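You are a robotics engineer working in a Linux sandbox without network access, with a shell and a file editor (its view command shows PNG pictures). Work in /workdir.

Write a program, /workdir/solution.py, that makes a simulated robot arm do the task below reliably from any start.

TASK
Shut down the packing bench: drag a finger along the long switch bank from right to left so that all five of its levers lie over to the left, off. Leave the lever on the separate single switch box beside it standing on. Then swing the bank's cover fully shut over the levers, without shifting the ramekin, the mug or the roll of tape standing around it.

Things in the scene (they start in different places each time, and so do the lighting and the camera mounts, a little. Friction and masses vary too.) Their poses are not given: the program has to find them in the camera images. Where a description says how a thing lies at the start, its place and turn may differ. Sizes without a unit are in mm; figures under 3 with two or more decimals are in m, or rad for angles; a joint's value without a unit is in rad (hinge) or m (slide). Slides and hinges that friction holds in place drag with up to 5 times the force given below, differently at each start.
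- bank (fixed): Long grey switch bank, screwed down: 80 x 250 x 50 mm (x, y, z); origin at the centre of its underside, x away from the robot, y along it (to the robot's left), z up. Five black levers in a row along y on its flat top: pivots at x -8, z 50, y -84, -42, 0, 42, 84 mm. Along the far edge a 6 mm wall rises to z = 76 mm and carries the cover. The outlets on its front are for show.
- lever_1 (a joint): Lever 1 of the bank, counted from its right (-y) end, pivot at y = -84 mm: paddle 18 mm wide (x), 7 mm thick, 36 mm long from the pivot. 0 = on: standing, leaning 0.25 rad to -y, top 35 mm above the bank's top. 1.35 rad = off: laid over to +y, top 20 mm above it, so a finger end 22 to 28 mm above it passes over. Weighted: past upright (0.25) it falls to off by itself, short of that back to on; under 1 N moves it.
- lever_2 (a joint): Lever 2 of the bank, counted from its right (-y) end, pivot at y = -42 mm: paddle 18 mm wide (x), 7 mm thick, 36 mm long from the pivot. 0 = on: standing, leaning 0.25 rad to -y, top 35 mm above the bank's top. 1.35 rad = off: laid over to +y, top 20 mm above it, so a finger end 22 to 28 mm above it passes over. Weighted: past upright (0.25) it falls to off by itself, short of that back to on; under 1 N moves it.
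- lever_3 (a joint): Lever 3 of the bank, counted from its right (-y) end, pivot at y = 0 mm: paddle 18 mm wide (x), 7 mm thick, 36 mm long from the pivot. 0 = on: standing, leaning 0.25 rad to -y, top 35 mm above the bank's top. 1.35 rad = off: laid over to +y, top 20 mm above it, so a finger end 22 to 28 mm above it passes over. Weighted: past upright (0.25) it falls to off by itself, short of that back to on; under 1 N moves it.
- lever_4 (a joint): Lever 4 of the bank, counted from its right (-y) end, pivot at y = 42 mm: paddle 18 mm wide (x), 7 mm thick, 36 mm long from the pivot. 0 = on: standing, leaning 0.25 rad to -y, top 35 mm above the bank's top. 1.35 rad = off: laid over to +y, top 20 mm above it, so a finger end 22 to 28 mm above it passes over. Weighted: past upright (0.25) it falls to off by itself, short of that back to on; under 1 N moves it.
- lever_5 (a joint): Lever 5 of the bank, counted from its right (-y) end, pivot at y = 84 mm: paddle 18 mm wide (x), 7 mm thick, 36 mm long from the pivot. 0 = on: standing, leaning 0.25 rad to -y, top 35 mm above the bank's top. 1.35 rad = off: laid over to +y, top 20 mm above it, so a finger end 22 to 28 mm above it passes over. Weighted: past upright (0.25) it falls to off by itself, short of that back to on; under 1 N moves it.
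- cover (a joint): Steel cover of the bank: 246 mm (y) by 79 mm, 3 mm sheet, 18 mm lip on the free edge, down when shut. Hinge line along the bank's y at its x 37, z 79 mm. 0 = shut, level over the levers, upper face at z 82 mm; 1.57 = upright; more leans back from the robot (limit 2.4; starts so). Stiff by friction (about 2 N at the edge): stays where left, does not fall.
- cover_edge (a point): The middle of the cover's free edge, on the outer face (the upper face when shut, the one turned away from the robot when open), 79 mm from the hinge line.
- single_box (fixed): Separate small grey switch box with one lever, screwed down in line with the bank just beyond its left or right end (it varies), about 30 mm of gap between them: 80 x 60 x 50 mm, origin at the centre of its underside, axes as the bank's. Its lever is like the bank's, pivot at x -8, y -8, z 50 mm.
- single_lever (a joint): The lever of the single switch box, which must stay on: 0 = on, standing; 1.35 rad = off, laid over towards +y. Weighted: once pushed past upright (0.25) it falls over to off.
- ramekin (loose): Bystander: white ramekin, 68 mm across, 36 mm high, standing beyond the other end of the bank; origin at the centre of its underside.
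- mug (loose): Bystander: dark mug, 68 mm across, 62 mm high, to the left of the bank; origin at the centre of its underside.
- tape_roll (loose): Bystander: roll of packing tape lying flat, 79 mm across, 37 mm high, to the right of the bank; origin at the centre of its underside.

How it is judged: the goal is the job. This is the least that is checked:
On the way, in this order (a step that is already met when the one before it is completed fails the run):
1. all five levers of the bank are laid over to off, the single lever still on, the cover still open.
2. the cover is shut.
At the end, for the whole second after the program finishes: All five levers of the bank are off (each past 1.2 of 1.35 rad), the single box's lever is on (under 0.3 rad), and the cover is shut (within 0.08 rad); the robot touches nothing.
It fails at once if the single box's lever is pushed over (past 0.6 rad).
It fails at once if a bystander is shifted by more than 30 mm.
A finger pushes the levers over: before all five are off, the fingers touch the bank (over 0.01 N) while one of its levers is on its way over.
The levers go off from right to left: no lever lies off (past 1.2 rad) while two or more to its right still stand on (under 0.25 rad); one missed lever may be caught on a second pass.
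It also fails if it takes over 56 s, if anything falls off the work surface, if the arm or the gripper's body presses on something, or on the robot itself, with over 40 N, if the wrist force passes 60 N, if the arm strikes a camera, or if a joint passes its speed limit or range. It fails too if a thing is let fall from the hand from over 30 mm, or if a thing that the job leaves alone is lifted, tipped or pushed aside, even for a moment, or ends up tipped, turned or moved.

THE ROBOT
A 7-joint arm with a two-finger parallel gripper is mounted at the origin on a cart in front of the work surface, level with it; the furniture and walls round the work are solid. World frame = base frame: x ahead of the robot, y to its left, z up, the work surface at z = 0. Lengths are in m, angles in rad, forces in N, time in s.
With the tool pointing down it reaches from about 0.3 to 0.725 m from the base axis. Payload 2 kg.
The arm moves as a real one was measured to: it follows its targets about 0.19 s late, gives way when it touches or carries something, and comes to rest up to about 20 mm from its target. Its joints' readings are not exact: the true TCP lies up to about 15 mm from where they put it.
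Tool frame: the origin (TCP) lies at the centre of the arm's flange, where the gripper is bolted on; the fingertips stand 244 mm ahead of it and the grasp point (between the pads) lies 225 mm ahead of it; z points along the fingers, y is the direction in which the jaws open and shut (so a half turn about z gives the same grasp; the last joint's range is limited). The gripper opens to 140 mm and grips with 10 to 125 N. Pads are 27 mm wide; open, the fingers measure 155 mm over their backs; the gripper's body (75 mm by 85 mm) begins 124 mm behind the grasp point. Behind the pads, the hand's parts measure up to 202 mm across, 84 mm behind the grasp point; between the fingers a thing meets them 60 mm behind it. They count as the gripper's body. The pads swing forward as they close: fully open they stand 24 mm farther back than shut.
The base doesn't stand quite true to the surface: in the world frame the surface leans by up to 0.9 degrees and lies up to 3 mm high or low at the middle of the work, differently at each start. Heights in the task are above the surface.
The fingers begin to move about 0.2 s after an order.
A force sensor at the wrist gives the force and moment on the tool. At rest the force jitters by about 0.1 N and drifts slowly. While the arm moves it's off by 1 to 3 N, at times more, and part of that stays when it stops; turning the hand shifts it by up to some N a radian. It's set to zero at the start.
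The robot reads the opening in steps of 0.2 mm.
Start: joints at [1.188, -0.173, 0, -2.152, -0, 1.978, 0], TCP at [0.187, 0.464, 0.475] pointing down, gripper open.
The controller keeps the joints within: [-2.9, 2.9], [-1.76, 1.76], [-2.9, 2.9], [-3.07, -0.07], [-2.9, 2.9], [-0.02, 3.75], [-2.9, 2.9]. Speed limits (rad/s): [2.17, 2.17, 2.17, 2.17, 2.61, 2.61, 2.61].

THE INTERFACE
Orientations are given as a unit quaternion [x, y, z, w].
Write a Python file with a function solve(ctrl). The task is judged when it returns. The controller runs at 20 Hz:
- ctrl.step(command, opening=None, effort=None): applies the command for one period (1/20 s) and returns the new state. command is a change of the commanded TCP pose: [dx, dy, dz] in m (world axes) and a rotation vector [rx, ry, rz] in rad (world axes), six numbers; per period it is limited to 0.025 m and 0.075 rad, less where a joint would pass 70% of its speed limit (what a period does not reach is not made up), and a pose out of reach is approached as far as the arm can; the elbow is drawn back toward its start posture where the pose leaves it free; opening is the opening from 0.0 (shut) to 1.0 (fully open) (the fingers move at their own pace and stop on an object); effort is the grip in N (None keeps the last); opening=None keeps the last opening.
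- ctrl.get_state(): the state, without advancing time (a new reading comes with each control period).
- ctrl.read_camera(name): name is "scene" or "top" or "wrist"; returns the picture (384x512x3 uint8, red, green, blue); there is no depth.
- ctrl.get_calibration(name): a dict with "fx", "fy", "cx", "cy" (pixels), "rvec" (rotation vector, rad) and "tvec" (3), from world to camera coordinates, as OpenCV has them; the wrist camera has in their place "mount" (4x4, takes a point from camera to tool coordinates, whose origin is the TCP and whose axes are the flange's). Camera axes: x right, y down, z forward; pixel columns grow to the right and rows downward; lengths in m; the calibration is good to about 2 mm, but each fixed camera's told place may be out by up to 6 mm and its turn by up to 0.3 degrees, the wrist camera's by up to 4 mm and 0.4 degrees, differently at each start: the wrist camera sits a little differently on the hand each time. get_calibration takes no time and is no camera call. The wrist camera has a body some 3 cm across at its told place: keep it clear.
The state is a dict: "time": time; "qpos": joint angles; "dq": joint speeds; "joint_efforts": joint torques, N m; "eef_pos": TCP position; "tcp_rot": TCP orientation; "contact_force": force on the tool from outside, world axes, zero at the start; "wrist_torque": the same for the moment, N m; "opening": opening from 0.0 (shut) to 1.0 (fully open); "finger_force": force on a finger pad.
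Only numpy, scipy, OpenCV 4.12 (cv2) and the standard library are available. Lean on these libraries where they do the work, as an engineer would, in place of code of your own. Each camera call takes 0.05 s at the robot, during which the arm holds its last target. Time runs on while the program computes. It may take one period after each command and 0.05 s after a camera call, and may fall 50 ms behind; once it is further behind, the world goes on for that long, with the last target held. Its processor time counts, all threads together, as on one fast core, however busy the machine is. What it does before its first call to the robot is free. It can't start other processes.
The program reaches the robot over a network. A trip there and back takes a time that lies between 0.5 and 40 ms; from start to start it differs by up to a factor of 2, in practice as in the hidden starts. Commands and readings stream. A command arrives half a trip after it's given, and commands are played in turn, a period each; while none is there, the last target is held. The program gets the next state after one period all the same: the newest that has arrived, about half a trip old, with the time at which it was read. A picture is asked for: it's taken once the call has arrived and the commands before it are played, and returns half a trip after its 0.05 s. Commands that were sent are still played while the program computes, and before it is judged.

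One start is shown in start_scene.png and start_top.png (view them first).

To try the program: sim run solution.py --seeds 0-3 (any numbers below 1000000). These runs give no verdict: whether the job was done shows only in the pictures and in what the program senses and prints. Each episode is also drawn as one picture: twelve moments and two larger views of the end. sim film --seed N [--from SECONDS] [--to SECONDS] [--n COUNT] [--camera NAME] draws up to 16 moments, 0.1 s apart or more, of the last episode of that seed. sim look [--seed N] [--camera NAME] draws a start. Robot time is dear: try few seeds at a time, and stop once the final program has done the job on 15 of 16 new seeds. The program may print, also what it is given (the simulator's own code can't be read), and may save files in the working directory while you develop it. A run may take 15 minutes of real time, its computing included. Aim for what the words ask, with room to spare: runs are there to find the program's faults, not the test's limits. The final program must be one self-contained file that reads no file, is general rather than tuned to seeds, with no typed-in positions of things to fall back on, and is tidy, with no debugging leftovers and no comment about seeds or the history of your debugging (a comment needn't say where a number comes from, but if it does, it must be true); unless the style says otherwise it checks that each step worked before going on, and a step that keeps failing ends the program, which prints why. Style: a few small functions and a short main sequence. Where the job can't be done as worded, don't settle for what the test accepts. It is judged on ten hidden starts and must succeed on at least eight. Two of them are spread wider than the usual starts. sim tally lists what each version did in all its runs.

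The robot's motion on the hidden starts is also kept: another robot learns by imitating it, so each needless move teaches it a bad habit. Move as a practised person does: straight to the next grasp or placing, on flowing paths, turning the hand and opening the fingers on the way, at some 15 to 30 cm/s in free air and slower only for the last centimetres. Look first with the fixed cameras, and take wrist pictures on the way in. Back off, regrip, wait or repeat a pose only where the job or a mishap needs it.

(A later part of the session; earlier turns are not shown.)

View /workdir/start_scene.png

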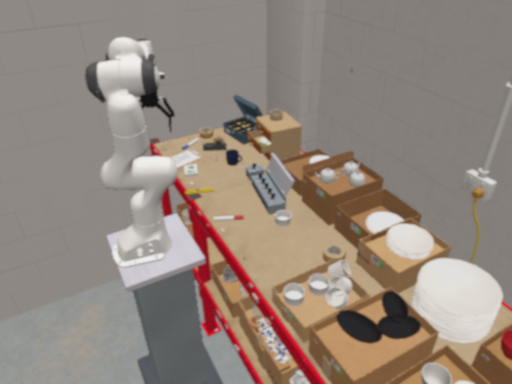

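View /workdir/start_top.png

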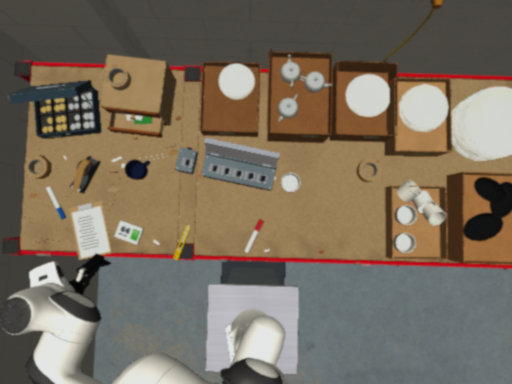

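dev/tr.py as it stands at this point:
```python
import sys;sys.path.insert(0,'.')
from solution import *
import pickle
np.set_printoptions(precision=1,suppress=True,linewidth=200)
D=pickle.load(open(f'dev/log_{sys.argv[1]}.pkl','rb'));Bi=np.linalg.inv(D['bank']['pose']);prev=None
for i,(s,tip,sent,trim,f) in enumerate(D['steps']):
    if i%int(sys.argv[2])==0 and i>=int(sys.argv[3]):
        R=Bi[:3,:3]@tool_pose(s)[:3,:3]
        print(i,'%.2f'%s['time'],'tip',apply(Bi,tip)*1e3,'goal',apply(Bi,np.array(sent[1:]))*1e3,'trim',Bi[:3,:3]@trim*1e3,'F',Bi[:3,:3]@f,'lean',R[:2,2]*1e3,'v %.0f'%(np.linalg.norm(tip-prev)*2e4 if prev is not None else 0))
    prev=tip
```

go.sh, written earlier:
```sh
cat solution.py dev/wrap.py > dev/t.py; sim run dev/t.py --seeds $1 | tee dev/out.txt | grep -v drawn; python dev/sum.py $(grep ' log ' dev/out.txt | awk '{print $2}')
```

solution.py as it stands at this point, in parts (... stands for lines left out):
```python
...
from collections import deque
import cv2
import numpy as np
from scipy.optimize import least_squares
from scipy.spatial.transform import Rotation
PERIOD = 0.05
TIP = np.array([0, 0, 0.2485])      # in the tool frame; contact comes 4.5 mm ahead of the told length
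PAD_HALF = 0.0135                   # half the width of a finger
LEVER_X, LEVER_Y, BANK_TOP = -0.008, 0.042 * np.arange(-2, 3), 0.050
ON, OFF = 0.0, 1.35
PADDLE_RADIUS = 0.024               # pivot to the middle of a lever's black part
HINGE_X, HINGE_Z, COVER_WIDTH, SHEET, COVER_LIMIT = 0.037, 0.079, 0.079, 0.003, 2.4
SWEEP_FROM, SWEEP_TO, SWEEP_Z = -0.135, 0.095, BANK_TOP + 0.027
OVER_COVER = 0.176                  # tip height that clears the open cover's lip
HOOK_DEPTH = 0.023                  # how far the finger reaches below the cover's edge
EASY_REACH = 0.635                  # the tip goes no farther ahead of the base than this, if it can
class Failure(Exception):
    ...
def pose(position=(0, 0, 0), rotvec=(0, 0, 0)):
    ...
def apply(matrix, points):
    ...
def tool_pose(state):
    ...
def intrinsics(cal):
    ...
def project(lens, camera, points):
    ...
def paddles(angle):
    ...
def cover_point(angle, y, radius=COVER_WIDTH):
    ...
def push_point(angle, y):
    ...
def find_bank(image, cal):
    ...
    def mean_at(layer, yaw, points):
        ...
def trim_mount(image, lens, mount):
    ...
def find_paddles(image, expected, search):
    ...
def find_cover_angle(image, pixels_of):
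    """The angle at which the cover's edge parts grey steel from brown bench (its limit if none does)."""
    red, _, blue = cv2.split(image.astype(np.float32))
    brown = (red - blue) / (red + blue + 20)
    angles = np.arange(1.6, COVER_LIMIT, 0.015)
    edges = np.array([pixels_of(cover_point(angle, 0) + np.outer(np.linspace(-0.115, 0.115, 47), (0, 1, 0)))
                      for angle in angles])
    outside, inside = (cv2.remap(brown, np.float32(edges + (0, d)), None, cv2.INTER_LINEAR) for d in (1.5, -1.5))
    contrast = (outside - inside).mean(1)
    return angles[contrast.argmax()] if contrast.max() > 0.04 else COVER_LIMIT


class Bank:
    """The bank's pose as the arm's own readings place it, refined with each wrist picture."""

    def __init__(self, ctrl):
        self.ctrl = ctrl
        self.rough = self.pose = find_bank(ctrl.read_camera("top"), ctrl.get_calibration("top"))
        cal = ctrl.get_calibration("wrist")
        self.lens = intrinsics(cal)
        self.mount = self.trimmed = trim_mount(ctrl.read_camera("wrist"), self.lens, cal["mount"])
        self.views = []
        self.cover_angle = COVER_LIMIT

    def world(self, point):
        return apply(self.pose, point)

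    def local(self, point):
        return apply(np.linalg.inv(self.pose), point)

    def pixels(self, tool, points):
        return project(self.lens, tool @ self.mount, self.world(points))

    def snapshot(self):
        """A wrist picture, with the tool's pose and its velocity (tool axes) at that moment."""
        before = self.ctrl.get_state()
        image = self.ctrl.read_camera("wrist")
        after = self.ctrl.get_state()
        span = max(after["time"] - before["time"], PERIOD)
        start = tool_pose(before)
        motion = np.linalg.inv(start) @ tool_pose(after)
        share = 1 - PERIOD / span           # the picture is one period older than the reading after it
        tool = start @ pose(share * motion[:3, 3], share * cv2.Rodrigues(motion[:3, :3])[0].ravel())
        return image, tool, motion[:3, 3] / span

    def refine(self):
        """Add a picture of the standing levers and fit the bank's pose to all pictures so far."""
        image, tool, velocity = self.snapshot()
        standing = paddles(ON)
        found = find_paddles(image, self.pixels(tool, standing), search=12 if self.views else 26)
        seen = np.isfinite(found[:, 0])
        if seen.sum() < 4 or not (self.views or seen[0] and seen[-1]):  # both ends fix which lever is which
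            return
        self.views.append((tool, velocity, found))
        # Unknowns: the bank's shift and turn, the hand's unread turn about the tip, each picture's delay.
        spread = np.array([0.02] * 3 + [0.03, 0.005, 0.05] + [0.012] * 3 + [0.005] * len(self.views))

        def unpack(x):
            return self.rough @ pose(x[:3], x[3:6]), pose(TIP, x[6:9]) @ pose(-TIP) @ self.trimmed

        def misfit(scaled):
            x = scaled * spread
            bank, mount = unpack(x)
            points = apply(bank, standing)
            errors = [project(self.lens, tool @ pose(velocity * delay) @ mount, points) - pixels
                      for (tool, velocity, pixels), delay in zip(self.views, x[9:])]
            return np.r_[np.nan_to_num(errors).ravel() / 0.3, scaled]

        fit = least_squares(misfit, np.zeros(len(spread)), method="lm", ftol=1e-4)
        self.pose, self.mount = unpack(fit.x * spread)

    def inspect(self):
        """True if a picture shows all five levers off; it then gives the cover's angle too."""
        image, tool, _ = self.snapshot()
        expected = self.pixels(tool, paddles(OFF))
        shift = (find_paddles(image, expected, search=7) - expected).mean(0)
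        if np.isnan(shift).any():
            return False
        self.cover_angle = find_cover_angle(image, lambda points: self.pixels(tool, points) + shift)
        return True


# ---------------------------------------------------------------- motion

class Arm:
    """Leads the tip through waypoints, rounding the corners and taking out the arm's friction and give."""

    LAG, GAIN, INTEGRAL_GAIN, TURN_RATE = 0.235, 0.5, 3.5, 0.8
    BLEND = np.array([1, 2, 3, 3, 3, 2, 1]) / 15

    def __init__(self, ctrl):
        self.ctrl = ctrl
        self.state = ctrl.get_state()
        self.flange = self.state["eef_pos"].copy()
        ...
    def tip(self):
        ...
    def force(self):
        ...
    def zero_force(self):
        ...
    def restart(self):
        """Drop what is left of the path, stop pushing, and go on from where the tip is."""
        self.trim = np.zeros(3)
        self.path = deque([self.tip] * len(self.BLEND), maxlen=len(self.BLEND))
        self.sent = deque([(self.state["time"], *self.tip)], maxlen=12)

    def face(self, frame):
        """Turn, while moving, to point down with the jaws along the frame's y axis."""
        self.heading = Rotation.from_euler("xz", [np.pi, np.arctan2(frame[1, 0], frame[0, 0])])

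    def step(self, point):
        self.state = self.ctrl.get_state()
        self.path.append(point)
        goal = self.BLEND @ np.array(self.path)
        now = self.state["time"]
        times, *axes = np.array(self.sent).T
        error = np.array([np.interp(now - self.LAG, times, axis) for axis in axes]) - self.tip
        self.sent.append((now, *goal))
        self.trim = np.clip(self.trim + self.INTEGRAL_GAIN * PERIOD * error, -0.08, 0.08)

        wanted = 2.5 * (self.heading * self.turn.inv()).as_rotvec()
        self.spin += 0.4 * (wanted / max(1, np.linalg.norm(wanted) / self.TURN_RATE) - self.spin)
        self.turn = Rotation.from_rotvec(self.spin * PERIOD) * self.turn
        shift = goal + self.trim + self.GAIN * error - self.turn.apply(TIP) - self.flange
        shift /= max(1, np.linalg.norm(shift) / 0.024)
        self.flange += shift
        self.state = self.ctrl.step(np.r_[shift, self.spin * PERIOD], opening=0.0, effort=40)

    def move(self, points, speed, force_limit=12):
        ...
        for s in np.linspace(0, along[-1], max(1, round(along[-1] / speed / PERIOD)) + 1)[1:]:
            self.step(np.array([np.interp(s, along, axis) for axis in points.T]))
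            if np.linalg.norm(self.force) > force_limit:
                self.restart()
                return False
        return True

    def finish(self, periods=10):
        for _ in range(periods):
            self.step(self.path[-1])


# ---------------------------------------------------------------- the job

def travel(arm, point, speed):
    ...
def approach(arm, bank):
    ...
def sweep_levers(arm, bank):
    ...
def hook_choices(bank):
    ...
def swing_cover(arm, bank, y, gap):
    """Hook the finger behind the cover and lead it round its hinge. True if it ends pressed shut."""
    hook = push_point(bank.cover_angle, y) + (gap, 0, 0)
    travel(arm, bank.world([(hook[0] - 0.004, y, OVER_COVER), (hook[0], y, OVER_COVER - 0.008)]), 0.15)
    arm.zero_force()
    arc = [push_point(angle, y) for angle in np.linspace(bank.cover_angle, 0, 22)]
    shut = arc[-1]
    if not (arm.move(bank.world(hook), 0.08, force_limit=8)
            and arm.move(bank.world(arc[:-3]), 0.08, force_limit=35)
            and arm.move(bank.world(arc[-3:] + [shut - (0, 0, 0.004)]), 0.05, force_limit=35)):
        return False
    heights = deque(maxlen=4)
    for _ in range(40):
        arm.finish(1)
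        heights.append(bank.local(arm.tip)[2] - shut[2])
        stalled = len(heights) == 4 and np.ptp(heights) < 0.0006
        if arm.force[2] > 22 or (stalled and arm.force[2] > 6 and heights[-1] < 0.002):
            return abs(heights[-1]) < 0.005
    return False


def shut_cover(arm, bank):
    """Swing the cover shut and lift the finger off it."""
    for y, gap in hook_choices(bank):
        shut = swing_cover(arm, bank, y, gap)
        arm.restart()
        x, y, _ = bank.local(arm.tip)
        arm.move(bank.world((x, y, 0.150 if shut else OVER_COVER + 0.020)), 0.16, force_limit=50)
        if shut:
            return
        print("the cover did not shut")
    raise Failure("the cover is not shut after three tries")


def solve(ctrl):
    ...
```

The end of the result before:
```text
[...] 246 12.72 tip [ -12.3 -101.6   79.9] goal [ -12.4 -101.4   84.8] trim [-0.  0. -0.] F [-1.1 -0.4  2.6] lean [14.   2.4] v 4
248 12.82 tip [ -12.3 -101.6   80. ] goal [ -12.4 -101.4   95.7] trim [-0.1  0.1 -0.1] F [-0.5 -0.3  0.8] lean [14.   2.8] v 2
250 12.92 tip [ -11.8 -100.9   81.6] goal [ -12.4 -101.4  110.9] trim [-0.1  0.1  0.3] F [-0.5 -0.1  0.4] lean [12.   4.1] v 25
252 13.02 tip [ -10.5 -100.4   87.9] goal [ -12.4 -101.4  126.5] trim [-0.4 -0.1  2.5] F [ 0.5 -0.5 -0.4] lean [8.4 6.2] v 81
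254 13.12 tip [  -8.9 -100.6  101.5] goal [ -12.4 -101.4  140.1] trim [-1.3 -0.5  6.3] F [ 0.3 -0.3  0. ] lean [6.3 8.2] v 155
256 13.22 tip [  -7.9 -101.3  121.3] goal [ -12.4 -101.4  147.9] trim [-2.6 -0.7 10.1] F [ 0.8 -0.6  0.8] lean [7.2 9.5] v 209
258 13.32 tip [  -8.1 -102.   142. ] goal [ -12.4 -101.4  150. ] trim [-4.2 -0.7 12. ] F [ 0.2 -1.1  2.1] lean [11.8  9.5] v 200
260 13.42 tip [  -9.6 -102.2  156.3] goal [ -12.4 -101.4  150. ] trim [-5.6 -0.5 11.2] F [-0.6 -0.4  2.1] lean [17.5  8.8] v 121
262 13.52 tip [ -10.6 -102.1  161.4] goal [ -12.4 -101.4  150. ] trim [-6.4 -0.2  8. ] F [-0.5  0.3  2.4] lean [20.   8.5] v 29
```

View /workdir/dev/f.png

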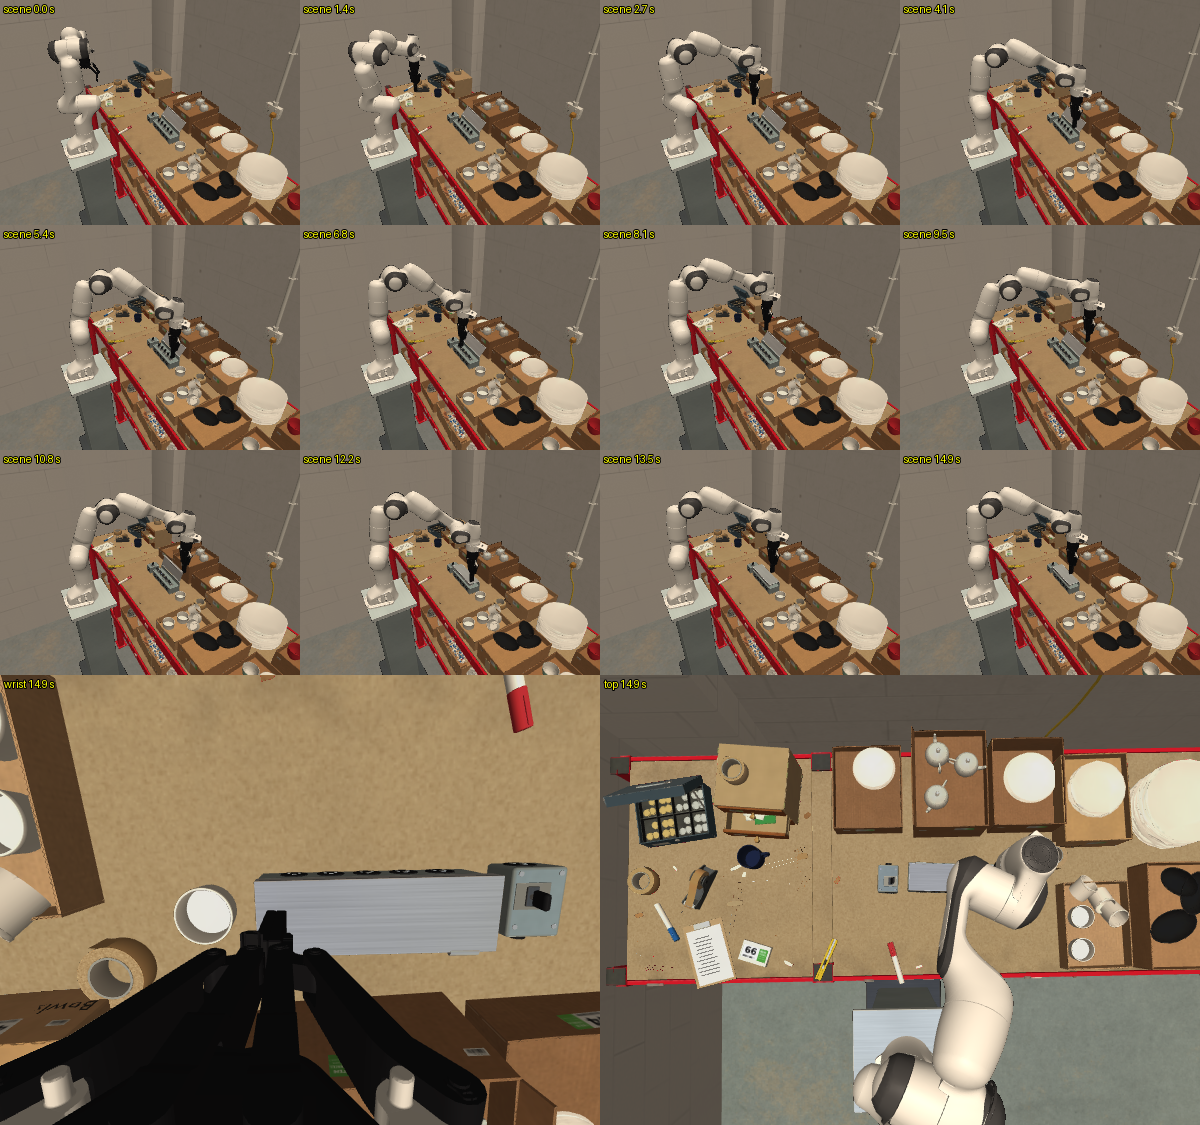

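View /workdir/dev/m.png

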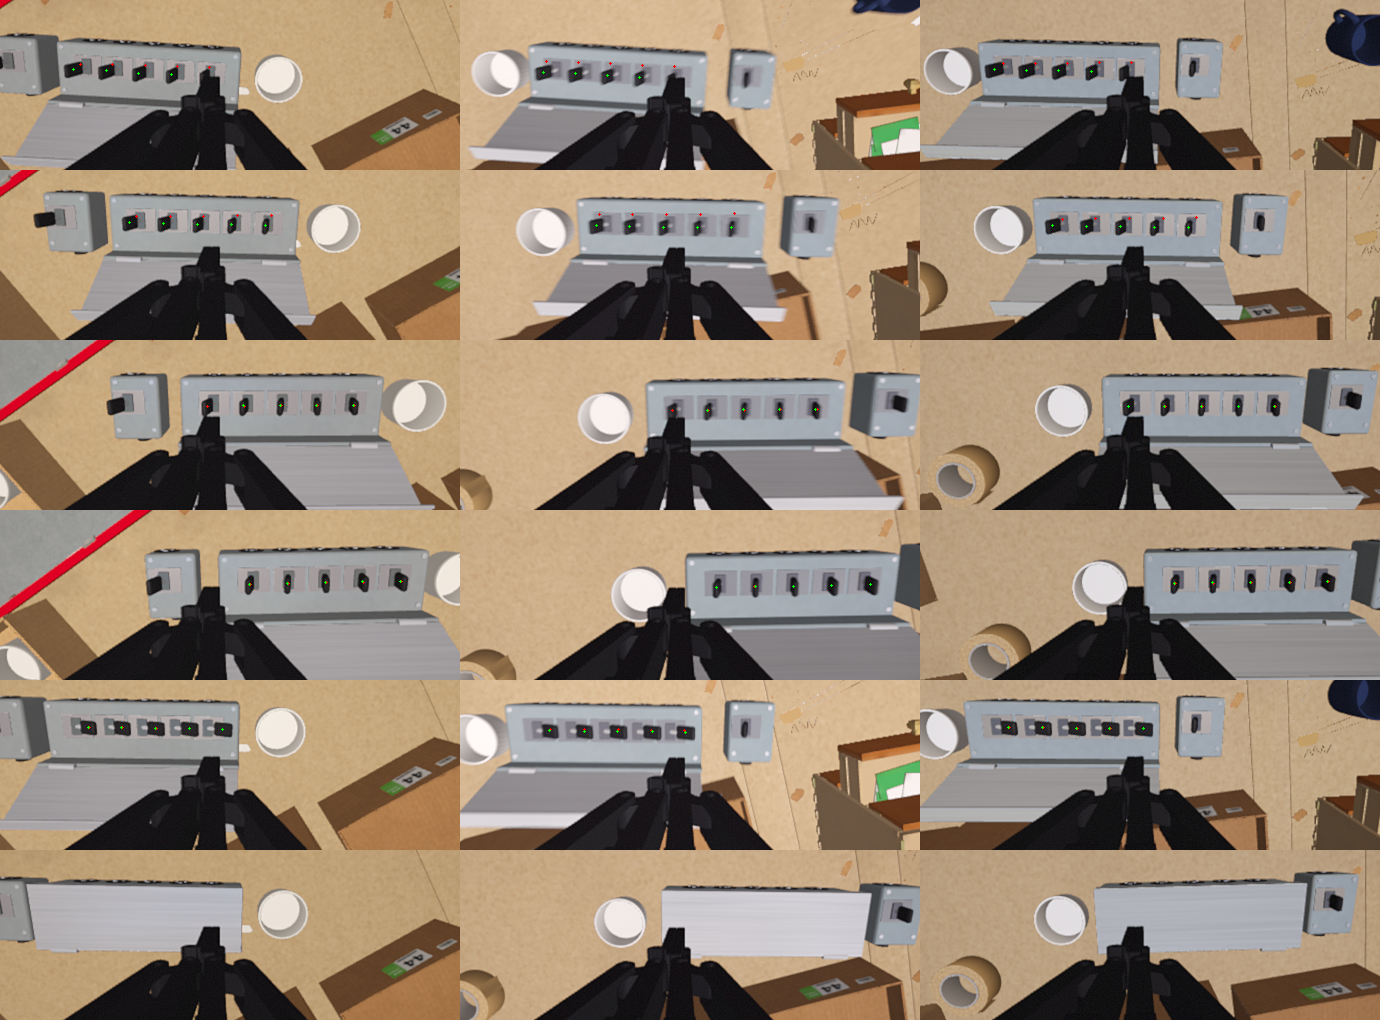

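```bash
cd /workdir; cp solution.py dev/v_prev.py; python - <<'E'
s=open('solution.py').read()
def rep(a,b):
    global s
    assert a in s,a
    s=s.replace(a,b)
def between(a,b,new):
    global s
    i=s.index(a);j=s.index(b,i);s=s[:i]+new+s[j:]
between("    def step(self","        self.trim = np.clip",'''    def tracking_error(self):
        """How far the tip is off its path. Lag along the path counts only while pushing."""
        times, *axes = np.array(self.sent).T
        due, soon = np.array([np.interp(self.state["time"] - self.LAG + np.array([0, 0.1]), times, axis)
                              for axis in axes]).T
        error = due - self.tip
        forward = (soon - due) / max(np.linalg.norm(soon - due), 0.003)
        return error if self.pushing else error - 0.8 * forward * (forward @ error)

    def step(self, point):
        """One control period, with this as the newest point of the path."""
        self.state = self.ctrl.get_state()
        self.path.append(point)
        goal = self.BLEND @ np.array(self.path)
        error = self.tracking_error()
        self.sent.append((self.state["time"], *goal))
''')
rep('''        self.trim = np.zeros(3)
''','''        self.trim, self.pushing = np.zeros(3), False
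''')
between("    if not (arm.move(bank.world(hook)","def shut_cover",'''    if not arm.move(bank.world(hook), 0.08, force_limit=8):
        return False
    arm.pushing = True
    if not (arm.move(bank.world(arc[:-3]), 0.08, force_limit=35)
            and arm.move(bank.world(arc[-3:]), 0.05, force_limit=35)):
        return False
    heights = deque(maxlen=4)
    for depth in np.minimum(0.002 + 0.0005 * np.arange(40), 0.009):
        arm.step(bank.world(shut - (0, 0, depth)))
        heights.append(bank.local(arm.tip)[2] - shut[2])
        stalled = len(heights) == 4 and np.ptp(heights) < 0.0006
        if arm.force[2] > 22 or (stalled and arm.force[2] > 8 and heights[-1] < 0.003):
            return -0.007 < heights[-1] < 0.005
    return False


''')
rep('''    def finish(self, periods=10):
        for _ in range(periods):
''','''    def finish(self):
        """Run out the path and come to rest."""
        for _ in range(10):
''')
open('solution.py','w').write(s)
E
for s in 17 31 7; do sh dev/go.sh $s; done; python dev/tr.py 530_-135 3 0 | cut -c1-150
```

```text
seed 17: ran (14.72 s)
  peaks (forces smoothed over 0.04 s; joint_speed as a share of its limit): {'wrist_N': 16.06, 'joint_speed': 0.24}
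  printed:
    done: levers off, cover shut
    log 530_-135
1 run
530_-135 yaw -4 views 4 dz 2.6 mnt [ 1.  -0.7  4.5] | sweep z [72.6 79. ] x [-9.  -2.8] ymin -135 F 1.2 | ang 2.29 clear 5.1 y -108 backX 660 touch -5.4 depth 18.0 Fmax 32 end 79.6 gapmax 0.11
seed 31: ran (13.52 s)
  peaks (forces smoothed over 0.04 s; joint_speed as a share of its limit): {'wrist_N': 20.0, 'joint_speed': 0.27}
  printed:
    done: levers off, cover shut
    log 485_-195
1 run
485_-195 yaw -17 views 4 dz 1.9 mnt [0.7 2.9 2.4] | sweep z [72.3 78.9] x [-9.3 -3.8] ymin -134 F 1.0 | ang 2.18 clear 9.2 y 93 backX 632 touch -6.8 depth 19.9 Fmax 33 end 83.7 gapmax 0.11
seed 7: ran (13.62 s)
  peaks (forces smoothed over 0.04 s; joint_speed as a share of its limit): {'wrist_N': 20.47, 'joint_speed': 0.29}
  printed:
    done: levers off, cover shut
    log 536_153
1 run
536_153 yaw -22 views 3 dz 7.8 mnt [-1.6 -1.1  3. ] | sweep z [75.3 78.9] x [-9.6 -4.8] ymin -136 F 1.6 | ang 2.09 clear 3.6 y -23 backX 643 touch -0.0 depth 22.5 Fmax 18 end 80.9 gapmax 0.11
0 0.16 tip [-394.5  585.5  227.9] goal [-393.9  584.9  227.8] trim [0. 0. 0.] F [-0.1  0.1  0.2] lean [-1.2  6.2] v 0
3 0.31 tip [-394.2  585.4  227.8] goal [-382.6  574.1  226.8] trim [-0. -0. -0.] F [-0.3  0.1 -0.1] lean [-1.3  6.1] v 5
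6 0.46 tip [-388.   581.   225.6] goal [-357.2  549.3  224.6] trim [-0.1 -0.2  0.2] F [-1.1  0.7  0.5] lean [-4.4  2.3] v 90
9 0.61 tip [-366.5  563.7  221.2] goal [-329.4  521.9  222.1] trim [-0.4 -1.4  1.6] F [-0.6  1.1 -0.4] lean [-12.8  -4.9] v 230
12 0.76 tip [-335.6  536.   220.2] goal [-302.   494.3  219.5] trim [-1.4 -3.7  3.8] F [ 1.5  0.4 -0.4] lean [-20.   -3.9] v 292
15 0.91 tip [-306.2  504.4  221.6] goal [-274.9  466.2  216.9] trim [-3.1 -5.9  4.5] F [1.1 0.3 0.2] lean [-20.7   1.6] v 282
18 1.06 tip [-281.9  471.8  220.7] goal [-248.2  437.9  214.2] trim [-4.1 -6.8  3.3] F [0.3 0.2 0.8] lean [-21.5   3.1] v 267
21 1.21 tip [-258.4  440.8  216.7] goal [-221.9  409.1  211.4] trim [-3.  -5.7  1.8] F [ 0.8 -0.4  0.2] lean [-23.8   2.2] v 258
24 1.36 tip [-231.5  413.4  212.1] goal [-196.1  379.9  208.6] trim [-1.  -3.8  1.2] F [-0.1  0.   0.7] lean [-23.5   5.4] v 258
27 1.51 tip [-205.   385.4  210.1] goal [-170.9  350.2  205.6] trim [ 0.6 -2.6  1.2] F [ 0.6 -0.  -0.2] lean [-21.3  11. ] v 257
30 1.66 tip [-180.   356.3  208.5] goal [-146.4  320.   202.5] trim [ 1.8 -1.6  0.4] F [1.4 0.  0.3] lean [-17.8  17.6] v 255
33 1.81 tip [-156.6  326.7  203.5] goal [-122.6  289.2  199.3] trim [ 3.2 -0.6 -0.4] F [1.1 0.8 0.1] lean [-14.7  23. ] v 253
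36 1.96 tip [-134.4  297.2  197.6] goal [-99.8 257.7 196. ] trim [5.1 0.4 0.1] F [ 0.4 -1.3 -0.3] lean [-12.2  23.8] v 247
39 2.11 tip [-110.7  268.2  195.4] goal [-78.1 225.4 192.5] trim [7.2 1.2 1.6] F [0.5 0.4 0.6] lean [-9.2 23.3] v 258
42 2.26 tip [-86.  235.9 194.4] goal [-57.9 192.2 188.8] trim [8.5 1.3 2.1] F [1.9 0.3 0. ] lean [-4.4 18.7] v 277
45 2.41 tip [-63.6 200.3 191.2] goal [-39.5 158.1 184.9] trim [8.9 1.3 1.5] F [1.5 0.5 0.4] lean [-0.7  9.5] v 282
48 2.56 tip [-45.1 165.5 186.1] goal [-23.5 122.7 180.7] trim [9.5 1.6 0.9] F [ 1.5 -0.6  1. ] lean [-0.8  5.3] v 258
51 2.71 tip [-28.8 131.7 181.2] goal [-10.8  86.2 176.1] trim [10.3  1.9  0.9] F [0.2 0.2 1. ] lean [-2.3  5.5] v 251
54 2.91 tip [-10.7  84.8 175.6] goal [ -2.7  48.6 171.1] trim [10.9  1.9  1.2] F [ 1.7 -0.8  0.3] lean [-3.9  5.5] v 508
57 3.06 tip [ -3.3  54.7 171.5] goal [  1.5  13.3 165.9] trim [11.   1.5  1.3] F [ 1.4  0.7 -0.1] lean [-6.2  4.1] v 192
60 3.21 tip [  1.1  24.6 167.2] goal [  4.6 -18.2 160.5] trim [10.8  1.3  1.6] F [1.  0.7 0.1] lean [-7.1  4.4] v 214
63 3.41 tip [  3.9 -17.2 161. ] goal [  6.9 -48.3 154.9] trim [10.6  0.9  1.6] F [ 0.5 -1.8  0.5] lean [-8.1  5.6] v 194
66 3.56 tip [  5.5 -40.8 156.7] goal [  5.1 -74.1 147.7] trim [11.1  0.6  1.4] F [0.8 0.6 0.2] lean [-8.4  6.2] v 158
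69 3.71 tip [  5.9 -65.9 150.4] goal [  0.  -96.8 139.2] trim [11.6  0.4  1.3] F [1.7 0.5 0.4] lean [-8.8  4.8] v 179
72 3.92 tip [  0.2 -99.8 138. ] goal [  -5.1 -118.8  130.7] trim [11.5  0.2  1.2] F [ 1.8 -1.1 -0.1] lean [-12.2   2.9] v 372
75 4.07 tip [  -4.5 -116.4  130.9] goal [  -8.2 -132.4  121.3] trim [11.2  0.1  1.3] F [ 1.2 -0.1 -0.5] lean [-14.5   3. ] v 107
78 4.22 tip [  -7.2 -128.5  124.2] goal [  -8.7 -134.7  110.7] trim [11.1 -0.2  1.7] F [ 0.8 -0.5  0.5] lean [-13.8   3.3] v 87
81 4.42 tip [  -7.3 -135.2  113.4] goal [  -8.6 -134.9  100.4] trim [10.7 -0.5  1.5] F [ 0.3 -0.2  0.6] lean [-15.2   2.4] v 54
84 4.57 tip [  -4.9 -135.2  105.2] goal [  -8.3 -134.9   91. ] trim [ 9.6 -0.1  1.3] F [ 0.2 -0.2 -0.1] lean [-15.9   0.9] v 60
87 4.72 tip [  -3.8 -134.7   95.6] goal [  -8.1 -132.6   83.6] trim [ 7.3 -0.   0.9] F [ 0.8  0.2 -0.2] lean [-16.6   0.4] v 67
90 4.87 tip [  -5.4 -133.4   86.2] goal [  -8.  -125.7   79.4] trim [ 5.1 -0.3  0.5] F [ 0.7  0.1 -0.4] lean [-17.2   2.4] v 62
93 5.02 tip [  -6.8 -128.7   79.5] goal [  -8.  -117.    77.7] trim [ 4.1 -0.4  0.4] F [ 0.   0.1 -0.7] lean [-16.9   6.5] v 56
96 5.17 tip [  -5.5 -120.3   75.2] goal [  -8.  -107.3   77.2] trim [ 3.3 -0.1  1.2] F [-0.1 -0.1 -0.3] lean [-16.3  11. ] v 67
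99 5.32 tip [  -3.3 -109.9   72.8] goal [ -8.  -93.7  77. ] trim [1.5 0.  3. ] F [ 0.6  0.4 -0.9] lean [-16.   16.1] v 77
102 5.47 tip [ -3.1 -96.5  73.4] goal [ -8.  -77.2  77. ] trim [-1.1  0.   5.4] F [ 0.4 -0.2 -0.1] lean [-14.9  22. ] v 94
105 5.62 tip [ -5.1 -80.9  76.4] goal [ -8.  -60.6  77. ] trim [-3.4 -0.   6.8] F [ 0.5 -0.1 -0.2] lean [-14.3  25. ] v 113
108 5.77 tip [ -7.4 -64.   78.7] goal [ -8.  -43.9  77. ] trim [-4.5 -0.1  6.6] F [-0.2  0.7 -0.8] lean [-13.   27.3] v 114
111 5.92 tip [ -8.6 -47.6  78.6] goal [ -8.  -27.2  77. ] trim [-4.5 -0.1  5.6] F [ 0.4 -0.4  0.1] lean [-11.9  28.5] v 109
114 6.07 tip [ -8.9 -30.8  76.7] goal [ -8.  -10.6  77. ] trim [-4.1 -0.1  5.1] F [-0.5  0.2  0.2] lean [-12.8  29.3] v 114
117 6.22 tip [ -8.4 -13.8  75.7] goal [-8.   6.1 77. ] trim [-3.7 -0.2  5.5] F [ 0.3 -0.1 -0.4] lean [-14.2  29.2] v 113
120 6.37 tip [-7.9  3.2 76.5] goal [-8.  22.8 77. ] trim [-3.6 -0.2  6.1] F [ 0.5  0.  -0.6] lean [-14.8  29.3] v 114
123 6.52 tip [-7.8 20.1 77.7] goal [-8.  39.4 77. ] trim [-3.7 -0.4  6.2] F [-0.1 -0.4 -0.4] lean [-14.7  29.5] v 112
126 6.67 tip [-8.2 36.6 78. ] goal [-8.  56.1 77. ] trim [-3.7 -0.5  5.7] F [ 0.1 -0.5 -0.1] lean [-14.5  29.1] v 110
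129 6.82 tip [-8.6 53.4 77.2] goal [-8.  72.8 77. ] trim [-3.5 -0.6  5.3] F [-0.2  0.  -0.3] lean [-15.2  29.2] v 113
132 6.97 tip [-8.7 70.1 76.6] goal [-8.  88.  79.3] trim [-3.1 -0.7  5.3] F [ 0.5 -0.5 -0.9] lean [-16.   28.9] v 110
135 7.12 tip [-7.7 85.7 78. ] goal [-8.  94.6 94.7] trim [-2.9 -0.9  5.6] F [-0.1  0.5 -1. ] lean [-14.5  28.4] v 100
138 7.27 tip [-4.1 95.5 86.4] goal [ -6.7  95.  119.5] trim [-3.6 -1.4  5.8] F [ 0.1  1.3 -1.7] lean [-1.3 27.7] v 94
141 7.42 tip [ -5.1  97.  106.1] goal [ -0.2  95.  143.8] trim [-5.7 -2.4  6.5] F [ 0.3  0.8 -1.4] lean [ 4.9 28.1] v 158
144 7.57 tip [ -3.8  97.2 134.6] goal [ 13.2  95.  163.6] trim [-6.8 -3.5  7.4] F [-0.4  0.3 -1.3] lean [10.5 29. ] v 199
147 7.72 tip [  4.9  97.  161.8] goal [ 34.8  95.  173.7] trim [-6.  -4.6  7.2] F [-0.9 -0.3 -0.3] lean [18.9 29.6] v 183
150 7.92 tip [ 24.9  96.3 182.1] goal [ 55.4  90.2 176. ] trim [-4.2 -5.5  3.4] F [-0.5  0.8  0.5] lean [30.1 29.2] v 114
153 8.07 tip [ 42.7  93.7 179.6] goal [ 65.1  73.4 176. ] trim [-2.6 -5.3 -1. ] F [0.4 0.9 0.7] lean [30.4 27.9] v 133
156 8.22 tip [ 57.7  81.9 170.5] goal [ 70.1  51.8 176. ] trim [ 0.1 -4.4 -1.3] F [ 0.3  1.2 -0.9] lean [24.3 24. ] v 145
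159 8.37 tip [ 68.2  61.3 168.3] goal [ 75.2  30.2 176. ] trim [ 1.7 -4.5  2.4] F [ 0.8  0.6 -1.3] lean [18.6 20. ] v 165
162 8.52 tip [ 75.1  36.1 174.6] goal [ 80.2   8.6 176. ] trim [ 1.2 -5.   5.5] F [ 0.7  0.5 -0.7] lean [18.6 16. ] v 182
165 8.67 tip [ 78.9  11.5 180.5] goal [ 85.3 -13.  176. ] trim [ 0.9 -5.   5. ] F [-0.4  0.1  0. ] lean [20.9 11.9] v 162
168 8.82 tip [ 82.6 -10.7 179.7] goal [ 90.3 -34.5 176. ] trim [ 1.4 -4.6  2.6] F [-0.5  1.3  0.4] lean [21.1  7.9] v 147
171 8.97 tip [ 87.7 -31.6 175. ] goal [ 95.4 -56.1 176. ] trim [ 2.5 -4.2  1.4] F [-0.2  0.3 -0.6] lean [18.3  4.1] v 148
174 9.12 tip [ 93.4 -53.  172.8] goal [100.4 -77.7 176. ] trim [ 3.3 -3.8  2.5] F [ 0.6  0.3 -0.6] lean [14.8  0.5] v 150
177 9.27 tip [ 98.9 -75.  174.9] goal [105.8 -96.8 173.9] trim [ 3.8 -3.5  3.9] F [ 0.2 -0.4  0.5] lean [13.  -3.1] v 153
180 9.42 tip [104.2 -95.7 176.6] goal [ 110.  -104.6  164.5] trim [ 4.2 -3.1  3.9] F [-0.5 -1.2  2.1] lean [13.2 -6.7] v 134
183 9.57 tip [ 108.4 -108.   169.4] goal [ 110.8 -105.   152.4] trim [ 4.4 -1.5  2.7] F [ 0.1 -1.9  2.1] lean [10.2 -8.2] v 91
186 9.72 tip [ 106.7 -107.4  154.6] goal [ 110.8 -105.   140.7] trim [5.4 0.6 2.5] F [-0.9 -1.4  0.5] lean [-8.5 -3.1] v 103
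189 9.87 tip [ 108.1 -104.4  142.5] goal [ 110.8 -105.   129. ] trim [7.4 1.3 2.6] F [-0.2 -0.8  1.2] lean [-15.7   0.2] v 77
192 10.02 tip [ 111.1 -103.8  132.3] goal [ 109.8 -105.   118.5] trim [8.3 0.8 2.7] F [-0.5 -0.9  1.6] lean [-16.    0.2] v 70
195 10.17 tip [ 113.4 -104.9  122.7] goal [ 103.4 -105.   116.2] trim [7.7 0.3 2.1] F [-0.1 -0.4  1. ] lean [-15.6  -1.1] v 62
198 10.32 tip [ 111.7 -106.4  115.1] goal [  93.6 -105.   121.9] trim [5.6 0.5 1.2] F [-0.  -0.2  0.8] lean [-16.   -1.3] v 50
201 10.47 tip [ 105.4 -107.9  112.2] goal [  83.1 -105.   127.7] trim [1.5 1.6 3. ] F [ 0.6 -1.2 -0.2] lean [-17.8   0.2] v 57
204 10.62 tip [  97.6 -108.1  119.4] goal [  71.8 -105.   131.8] trim [-3.6  3.2  7.5] F [ 4.4 -1.2 -3. ] lean [-8.5  0.2] v 73
207 10.77 tip [  87.2 -107.1  130.1] goal [  60.  -105.   134.1] trim [-10.3   4.6  10.2] F [ 4.8 -1.5 -2.4] lean [2.2 0.1] v 111
210 10.92 tip [  71.  -107.   137.4] goal [  48.1 -105.   134.6] trim [-16.3   5.7   9.6] F [ 4.7 -2.4 -0.9] lean [8.4 1.9] v 120
213 11.07 tip [  55.2 -107.3  139.9] goal [  36.3 -105.   132.8] trim [-19.8   6.8   7.3] F [ 5.3 -2.6  0.9] lean [15.5  2.7] v 100
216 11.22 tip [  44.  -107.3  139.7] goal [  25.1 -105.   128.5] trim [-22.    8.    4.4] F [ 6.1 -3.6  3. ] lean [27.  1.] v 62
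219 11.37 tip [  33.2 -107.3  137.6] goal [  15.1 -105.   122. ] trim [-24.9   9.2   0.8] F [ 5.6 -4.9  5.6] lean [35.  -0.4] v 83
222 11.52 tip [  18.5 -107.2  131.1] goal [   6.8 -105.   113.4] trim [-27.2  10.4  -3.4] F [ 3.7 -4.5  6.7] lean [34.6 -1. ] v 118
225 11.67 tip [   4.1 -107.1  119.1] goal [   0.6 -105.   103.7] trim [-26.8  11.5  -6.7] F [ 2.2 -6.2  5.9] lean [30.1 -1.7] v 126
228 11.82 tip [  -5.  -106.8  105.4] goal [  -3.  -105.    94.9] trim [-23.9  12.6  -7.7] F [ 3.4 -5.9  4.8] lean [25.6 -2.9] v 97
231 11.97 tip [  -9.  -104.5   97.2] goal [  -4.8 -105.    87.2] trim [-20.3  13.2  -7.4] F [ 2.7 -5.3  5.5] lean [24.3 -2.2] v 49
234 12.12 tip [ -10.7 -102.5   92.9] goal [  -5.4 -105.    81.2] trim [-16.8  12.5  -8.2] F [ 2.2 -5.2  5.9] lean [23.2 -1.5] v 30
237 12.27 tip [ -11.8 -102.4   87. ] goal [  -5.5 -105.    78.5] trim [-13.6  11.2 -10.6] F [ 0.6 -4.   6.3] lean [19.7 -0.8] v 46
240 12.42 tip [ -12.2 -102.5   79.6] goal [  -5.5 -105.    77. ] trim [-10.1   9.8 -12.4] F [-6.6 -2.1 31.6] lean [14.4  0.6] v 43
243 12.57 tip [ -12.1 -102.7   80.3] goal [ -12.2 -102.5   84.9] trim [ 0.   0.  -0.1] F [-0.9 -0.7  2.9] lean [14.2  1.1] v 6
246 12.72 tip [ -11.9 -102.4   80.8] goal [ -12.2 -102.5  103.1] trim [-0.   0.1 -0.2] F [-0.7 -0.4  0.6] lean [13.8  2. ] v 10
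249 12.87 tip [ -10.2 -101.4   87.8] goal [ -12.2 -102.5  126.5] trim [-0.4 -0.1  0.2] F [ 0.2 -0.1 -0.6] lean [8.9 5. ] v 77
252 13.02 tip [  -7.9 -101.9  107.9] goal [ -12.2 -102.5  144.8] trim [-1.8 -0.7  1.5] F [ 1.  -0.9  0.6] lean [7.8 7.3] v 159
255 13.17 tip [  -8.1 -103.   132.8] goal [ -12.2 -102.5  150. ] trim [-4.2 -0.7  2.8] F [ 0.2 -0.7  2.5] lean [12.4  7.9] v 157
258 13.32 tip [ -10.6 -103.   147.7] goal [ -12.2 -102.5  150. ] trim [-5.9 -0.4  3.8] F [-0.3 -1.2  1.8] lean [17.1  7.8] v 70
```

```bash
cd /workdir; python - <<'E'
s=open('solution.py').read()
def rep(a,b):
    global s
    assert a in s,a
    s=s.replace(a,b)
rep("    LAG, GAIN, INTEGRAL_GAIN, TURN_RATE = 0.235, 0.5, 3.5, 0.8\n","    LAG, TURN_RATE = 0.235, 0.8\n    GAIN, INTEGRAL_GAIN, DAMPING = 0.6, 3.5, 0.07\n")
rep("self.trim, self.pushing = np.zeros(3), False","self.trim, self.error, self.pushing = np.zeros(3), np.zeros(3), False")
rep("""-0.08, 0.08)
""","""-0.08, 0.08)
        correction = self.trim + self.GAIN * error + self.DAMPING * (error - self.error) / PERIOD
        self.error = error
""")
rep("goal + self.trim + self.GAIN * error - self","goal + correction - self")
rep("arm.move(bank.world(arc[-3:]), 0.05,","arm.move(bank.world(arc[-3:]), 0.03,")
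open('solution.py','w').write(s)
E
for s in 17 31; do sh dev/go.sh $s; done; python dev/tr.py 530_-135 3 70 | cut -c1-150
```

```text
seed 17: ran (15.02 s)
  peaks (forces smoothed over 0.04 s; joint_speed as a share of its limit): {'wrist_N': 12.42, 'joint_speed': 0.23}
  printed:
    done: levers off, cover shut
    log 530_-135
1 run
530_-135 yaw -4 views 4 dz 2.7 mnt [ 1.  -0.7  4.5] | sweep z [72.5 77.3] x [-8.5 -3.8] ymin -136 F 1.3 | ang 2.30 clear 4.8 y -108 backX 660 touch -6.0 depth 17.1 Fmax 22 end 79.7 gapmax 0.11
seed 31: ran (13.87 s)
  peaks (forces smoothed over 0.04 s; joint_speed as a share of its limit): {'wrist_N': 15.96, 'joint_speed': 0.29}
  printed:
    done: levers off, cover shut
    log 485_-195
1 run
485_-195 yaw -17 views 4 dz 2.1 mnt [0.7 2.9 2.4] | sweep z [72.9 77.2] x [-8.6 -4.3] ymin -134 F 1.0 | ang 2.18 clear 6.1 y 93 backX 629 touch -5.0 depth 17.9 Fmax 18 end 82.4 gapmax 0.11
72 3.92 tip [ -0.  -99.8 137.8] goal [  -4.8 -118.8  130.6] trim [11.4  0.3  1.4] F [ 1.8 -1.1 -0.2] lean [-12.5   2.9] v 375
75 4.07 tip [  -4.8 -116.2  131. ] goal [  -7.9 -132.4  121.3] trim [11.4  0.1  1.5] F [ 1.1 -0.1 -0.5] lean [-14.6   3.5] v 102
78 4.22 tip [  -6.5 -128.4  124.8] goal [  -8.4 -134.7  110.8] trim [11.5 -0.1  1.7] F [ 1.  -0.6  0.6] lean [-12.9   3.9] v 87
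81 4.42 tip [  -6.9 -135.7  113.4] goal [  -8.4 -134.9  100.4] trim [10.8 -0.4  1.5] F [ 0.1 -0.2  0.3] lean [-15.4   2.4] v 58
84 4.57 tip [  -4.5 -135.3  105. ] goal [  -8.2 -134.9   91. ] trim [9.7 0.2 1.3] F [ 0.2 -0.2 -0.2] lean [-16.2   0.9] v 62
87 4.72 tip [  -4.1 -134.    95.4] goal [  -8.  -132.6   83.6] trim [7.4 0.1 1. ] F [ 0.6  0.4 -0.3] lean [-16.6   1.1] v 67
90 4.87 tip [  -6.2 -133.8   86.3] goal [  -8.  -125.7   79.4] trim [ 5.6 -0.4  0.6] F [ 0.4  0.  -0.6] lean [-17.1   3.1] v 57
93 5.02 tip [  -6.4 -128.9   80.3] goal [  -8.  -117.    77.7] trim [ 4.8 -0.4  0.4] F [-0.   0.1 -0.8] lean [-16.3   7. ] v 58
96 5.17 tip [  -4.5 -119.7   76.1] goal [  -8.  -107.3   77.2] trim [ 3.6 -0.2  0.8] F [-0.1  0.1 -0.4] lean [-15.5  11.3] v 70
99 5.32 tip [  -3.7 -109.7   72.8] goal [ -8.  -93.7  77. ] trim [ 1.6 -0.1  2.3] F [ 0.4  0.4 -1.1] lean [-15.9  16.6] v 73
102 5.47 tip [ -4.1 -96.8  73.6] goal [ -8.  -77.2  77. ] trim [-0.6 -0.1  4.6] F [ 0.1 -0.2 -0.3] lean [-15.3  22.6] v 92
105 5.62 tip [ -5.  -81.   76.5] goal [ -8.  -60.6  77. ] trim [-2.5 -0.2  5.9] F [ 0.4 -0.1 -0.1] lean [-13.5  25.5] v 113
108 5.77 tip [ -6.6 -63.9  77.1] goal [ -8.  -43.9  77. ] trim [-3.8 -0.2  5.9] F [-0.3  0.8 -1. ] lean [-12.5  27.5] v 114
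111 5.92 tip [ -7.9 -47.6  76.7] goal [ -8.  -27.2  77. ] trim [-4.3 -0.2  6. ] F [ 0.3 -0.3 -0.3] lean [-12.9  28.6] v 107
114 6.07 tip [ -8.2 -31.   77.1] goal [ -8.  -10.6  77. ] trim [-4.3 -0.2  6.1] F [-0.6  0.3  0.2] lean [-13.5  29.5] v 112
117 6.22 tip [ -8.1 -13.9  77.3] goal [-8.   6.1 77. ] trim [-4.2 -0.3  5.9] F [ 0.2 -0.1 -0.2] lean [-13.6  29.5] v 113
120 6.37 tip [-8.4  3.  77.1] goal [-8.  22.8 77. ] trim [-4.1 -0.3  5.8] F [ 0.3  0.1 -0.8] lean [-14.1  29.6] v 113
123 6.52 tip [-8.5 20.  77. ] goal [-8.  39.4 77. ] trim [-3.9 -0.4  5.8] F [-0.4 -0.3 -0.6] lean [-14.7  29.7] v 112
126 6.67 tip [-8.3 36.5 77.2] goal [-8.  56.1 77. ] trim [-3.6 -0.5  5.7] F [ 0.  -0.4 -0.3] lean [-15.   29.4] v 110
129 6.82 tip [-8.4 53.4 77.2] goal [-8.  72.8 77. ] trim [-3.4 -0.6  5.6] F [-0.2  0.1 -0.5] lean [-15.4  29.5] v 113
132 6.97 tip [-8.5 70.1 77. ] goal [-8.  88.  79.3] trim [-3.2 -0.8  5.6] F [ 0.4 -0.4 -1. ] lean [-16.   29.2] v 110
135 7.12 tip [-7.7 85.7 78.4] goal [-8.  94.6 94.7] trim [-3.  -0.9  5.5] F [-0.4  0.6 -1.1] lean [-14.7  28.7] v 100
138 7.27 tip [-4.2 95.5 86.6] goal [ -6.7  95.  119.5] trim [-3.7 -1.3  5.7] F [-0.   1.4 -2. ] lean [-1.9 28. ] v 93
141 7.42 tip [ -6.   96.8 106.2] goal [ -0.2  95.  143.8] trim [-5.6 -2.3  6.3] F [ 0.1  1.  -1.6] lean [ 4.4 28.3] v 158
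144 7.57 tip [ -4.2  96.9 135.2] goal [ 13.2  95.  163.6] trim [-6.2 -3.2  7.1] F [-0.6  0.6 -1.3] lean [10.6 29.3] v 205
147 7.72 tip [  6.3  96.7 162. ] goal [ 34.8  95.  173.7] trim [-5.4 -4.2  6.9] F [-0.9 -0.2 -0.3] lean [20.2 29.9] v 181
150 7.92 tip [ 26.4  95.9 180.1] goal [ 55.5  90.2 176. ] trim [-3.9 -4.9  3.6] F [-0.5  1.   0.4] lean [30.8 29.4] v 111
153 8.07 tip [ 43.3  94.  176.8] goal [ 65.1  73.4 176. ] trim [-2.6 -4.7  0.6] F [ 0.3  0.9 -0.1] lean [28.6 28.2] v 122
156 8.22 tip [ 57.8  83.5 172.7] goal [ 70.3  51.8 176. ] trim [-0.1 -3.9  1.1] F [-0.   1.5 -1.1] lean [22.  24.6] v 131
159 8.37 tip [ 69.7  61.9 174.7] goal [ 75.4  30.2 176. ] trim [ 1.1 -4.4  2.5] F [ 1.1  0.7 -0.3] lean [20.9 20.3] v 180
162 8.52 tip [ 73.6  34.8 175.2] goal [ 80.6   8.6 176. ] trim [ 0.4 -4.8  3.1] F [ 0.2  0.2 -0.8] lean [20.8 15.9] v 179
165 8.67 tip [ 77.3  11.4 176. ] goal [ 85.7 -12.9 176. ] trim [ 1.3 -4.5  3.4] F [-0.8  0.1 -0.7] lean [19.4 12.3] v 149
168 8.82 tip [ 84.4  -8.9 177. ] goal [ 90.9 -34.5 176. ] trim [ 2.2 -4.1  3.2] F [-0.2  1.7  0.1] lean [19.7  8.3] v 144
171 8.97 tip [ 89.3 -30.6 175.5] goal [ 96.  -56.1 176. ] trim [ 2.3 -4.   2.9] F [-0.3  0.5 -0.7] lean [18.   4.3] v 152
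174 9.12 tip [ 93.5 -53.4 175.5] goal [101.2 -77.7 176. ] trim [ 2.8 -3.7  3.2] F [ 0.3  0.2 -0.5] lean [15.1  0.6] v 155
177 9.27 tip [ 99.3 -75.3 176.8] goal [106.6 -96.8 173.9] trim [ 3.6 -3.3  3.2] F [ 0.2 -0.4  0.5] lean [14.2 -3.2] v 150
180 9.42 tip [105.  -95.4 174.9] goal [ 110.9 -104.6  164.4] trim [ 4.1 -2.9  2.8] F [-0.3 -1.1  1.4] lean [13.5 -6.6] v 133
183 9.57 tip [ 109.4 -107.7  166.8] goal [ 111.7 -105.   152.2] trim [ 4.5 -1.9  2.4] F [ 0.2 -1.8  1.3] lean [10.  -8.2] v 90
186 9.72 tip [ 108.6 -107.2  153.7] goal [ 111.7 -105.   140.3] trim [5.3 0.1 2.4] F [-0.7 -1.4  0.1] lean [-6.  -3.9] v 93
189 9.87 tip [ 108.9 -104.4  142.4] goal [ 111.7 -105.   128.5] trim [7.  0.6 2.5] F [-0.1 -0.6  0.9] lean [-15.3  -0.1] v 73
192 10.02 tip [ 111.3 -105.1  131.9] goal [ 110.6 -105.   117.7] trim [8.1 0.4 2.5] F [-0.4 -0.9  1.2] lean [-16.3  -0.9] v 73
195 10.17 tip [ 113.7 -105.9  121.6] goal [ 104.2 -105.   115.5] trim [7.7 0.6 1.9] F [ 0.  -0.5  0.7] lean [-15.6  -2.2] v 68
198 10.32 tip [ 111.7 -106.1  113.1] goal [  94.4 -105.   121.3] trim [6.  1.1 1.4] F [ 0.2 -0.1  0.1] lean [-16.6  -2.1] v 53
201 10.47 tip [ 105.2 -107.1  112.1] goal [  83.9 -105.   127.3] trim [2.4 1.8 3.7] F [ 0.8 -1.1 -0.9] lean [-19.2  -0.1] v 63
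204 10.62 tip [  98.  -107.5  122.9] goal [  72.6 -105.   131.5] trim [-2.3  3.   7.2] F [ 4.4 -0.9 -2.8] lean [-7.6  0. ] v 89
207 10.77 tip [  88.7 -107.4  131.2] goal [  60.8 -105.   134. ] trim [-8.8  4.2  8. ] F [ 6.2 -0.3 -0.1] lean [ 7.3 -1.5] v 84
210 10.92 tip [  75.1 -107.5  137.2] goal [  48.7 -105.   134.6] trim [-15.7   5.5   7.2] F [ 5.9 -2.4  0.9] lean [19.  -1.9] v 109
213 11.07 tip [  58.6 -107.7  140.6] goal [  36.8 -105.   132.9] trim [-21.    6.8   4.8] F [ 5.8 -2.7  3.1] lean [24.8 -0.5] v 110
216 11.22 tip [  44.9 -107.8  140.6] goal [  25.5 -105.   128.7] trim [-24.2   8.3   1.5] F [ 6.  -3.7  5.2] lean [32.7 -0.8] v 78
219 11.37 tip [  32.2 -107.8  138.1] goal [  15.4 -105.   122.2] trim [-27.    9.7  -2.5] F [ 5.1 -5.1  7.4] lean [38.7 -2.3] v 99
222 11.52 tip [  15.6 -107.4  129.7] goal [   6.9 -105.   113.6] trim [-28.2  11.2  -6.5] F [ 2.5 -5.   7.3] lean [34.4 -2.5] v 133
225 11.67 tip [   2.3 -107.3  117.3] goal [   0.7 -105.   104.1] trim [-26.2  12.4  -8.8] F [ 0.9 -6.7  6.1] lean [25.6 -3.3] v 113
228 11.82 tip [  -5.  -106.5  106.1] goal [  -2.4 -105.    97.2] trim [-22.5  13.6  -9.2] F [ 2.6 -5.8  5. ] lean [19.6 -3.2] v 76
231 11.97 tip [  -8.1 -104.3   98.9] goal [  -3.8 -105.    92.6] trim [-19.1  14.   -9.2] F [ 2.3 -5.3  5.3] lean [19.  -2.8] v 44
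234 12.12 tip [  -9.5 -103.4   95.1] goal [  -4.7 -105.    88.1] trim [-15.8  13.4  -9.5] F [ 2.1 -5.3  5.4] lean [19.7 -3. ] v 23
237 12.27 tip [ -10.3 -103.3   91.4] goal [  -5.3 -105.    83.5] trim [-12.8  12.6 -10.5] F [ 0.6 -4.6  6. ] lean [17.6 -2.4] v 29
240 12.42 tip [ -11.2 -103.3   85.5] goal [  -5.5 -105.    79.9] trim [ -9.7  11.7 -11.5] F [-0.4 -5.1  5.6] lean [12.3 -0.8] v 43
243 12.57 tip [ -11.6 -103.2   79.7] goal [  -5.5 -105.    78. ] trim [ -6.5  10.8 -11.7] F [-3.7 -3.7 20.9] lean [8.1 0.5] v 32
246 12.72 tip [ -11.4 -103.2   80. ] goal [  -5.5 -105.    76.5] trim [ -3.3   9.8 -11.8] F [-4.7 -3.6 11.3] lean [8.6 0.6] v 1
249 12.87 tip [ -11.5 -103.6   80.2] goal [ -11.4 -103.2   85.1] trim [0. 0. 0.] F [-1.5  0.3  4.2] lean [8.7 0.9] v 8
252 13.02 tip [ -11.1 -103.5   80.6] goal [ -11.4 -103.2  103.3] trim [ 0.   0.2 -0. ] F [-0.  -1.   0.1] lean [9.2 1.6] v 10
255 13.17 tip [  -9.2 -102.8   87.7] goal [ -11.4 -103.2  126.7] trim [-0.4  0.2  0.5] F [ 0.1 -0.4 -0.1] lean [6.7 3.5] v 79
258 13.32 tip [  -7.9 -103.2  108.7] goal [ -11.4 -103.2  144.8] trim [-1.9 -0.   1.8] F [ 0.2 -1.2 -0. ] lean [6.3 5.5] v 166
261 13.47 tip [  -8.5 -103.7  134.1] goal [ -11.4 -103.2  150. ] trim [-3.7  0.1  2.9] F [ 0.2 -1.1  2.1] lean [11.7  5.8] v 158
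264 13.62 tip [ -10.1 -103.   148.2] goal [ -11.4 -103.2  150. ] trim [-4.9  0.3  3.8] F [-0.3 -0.9  1. ] lean [16.9  5.4] v 60
```

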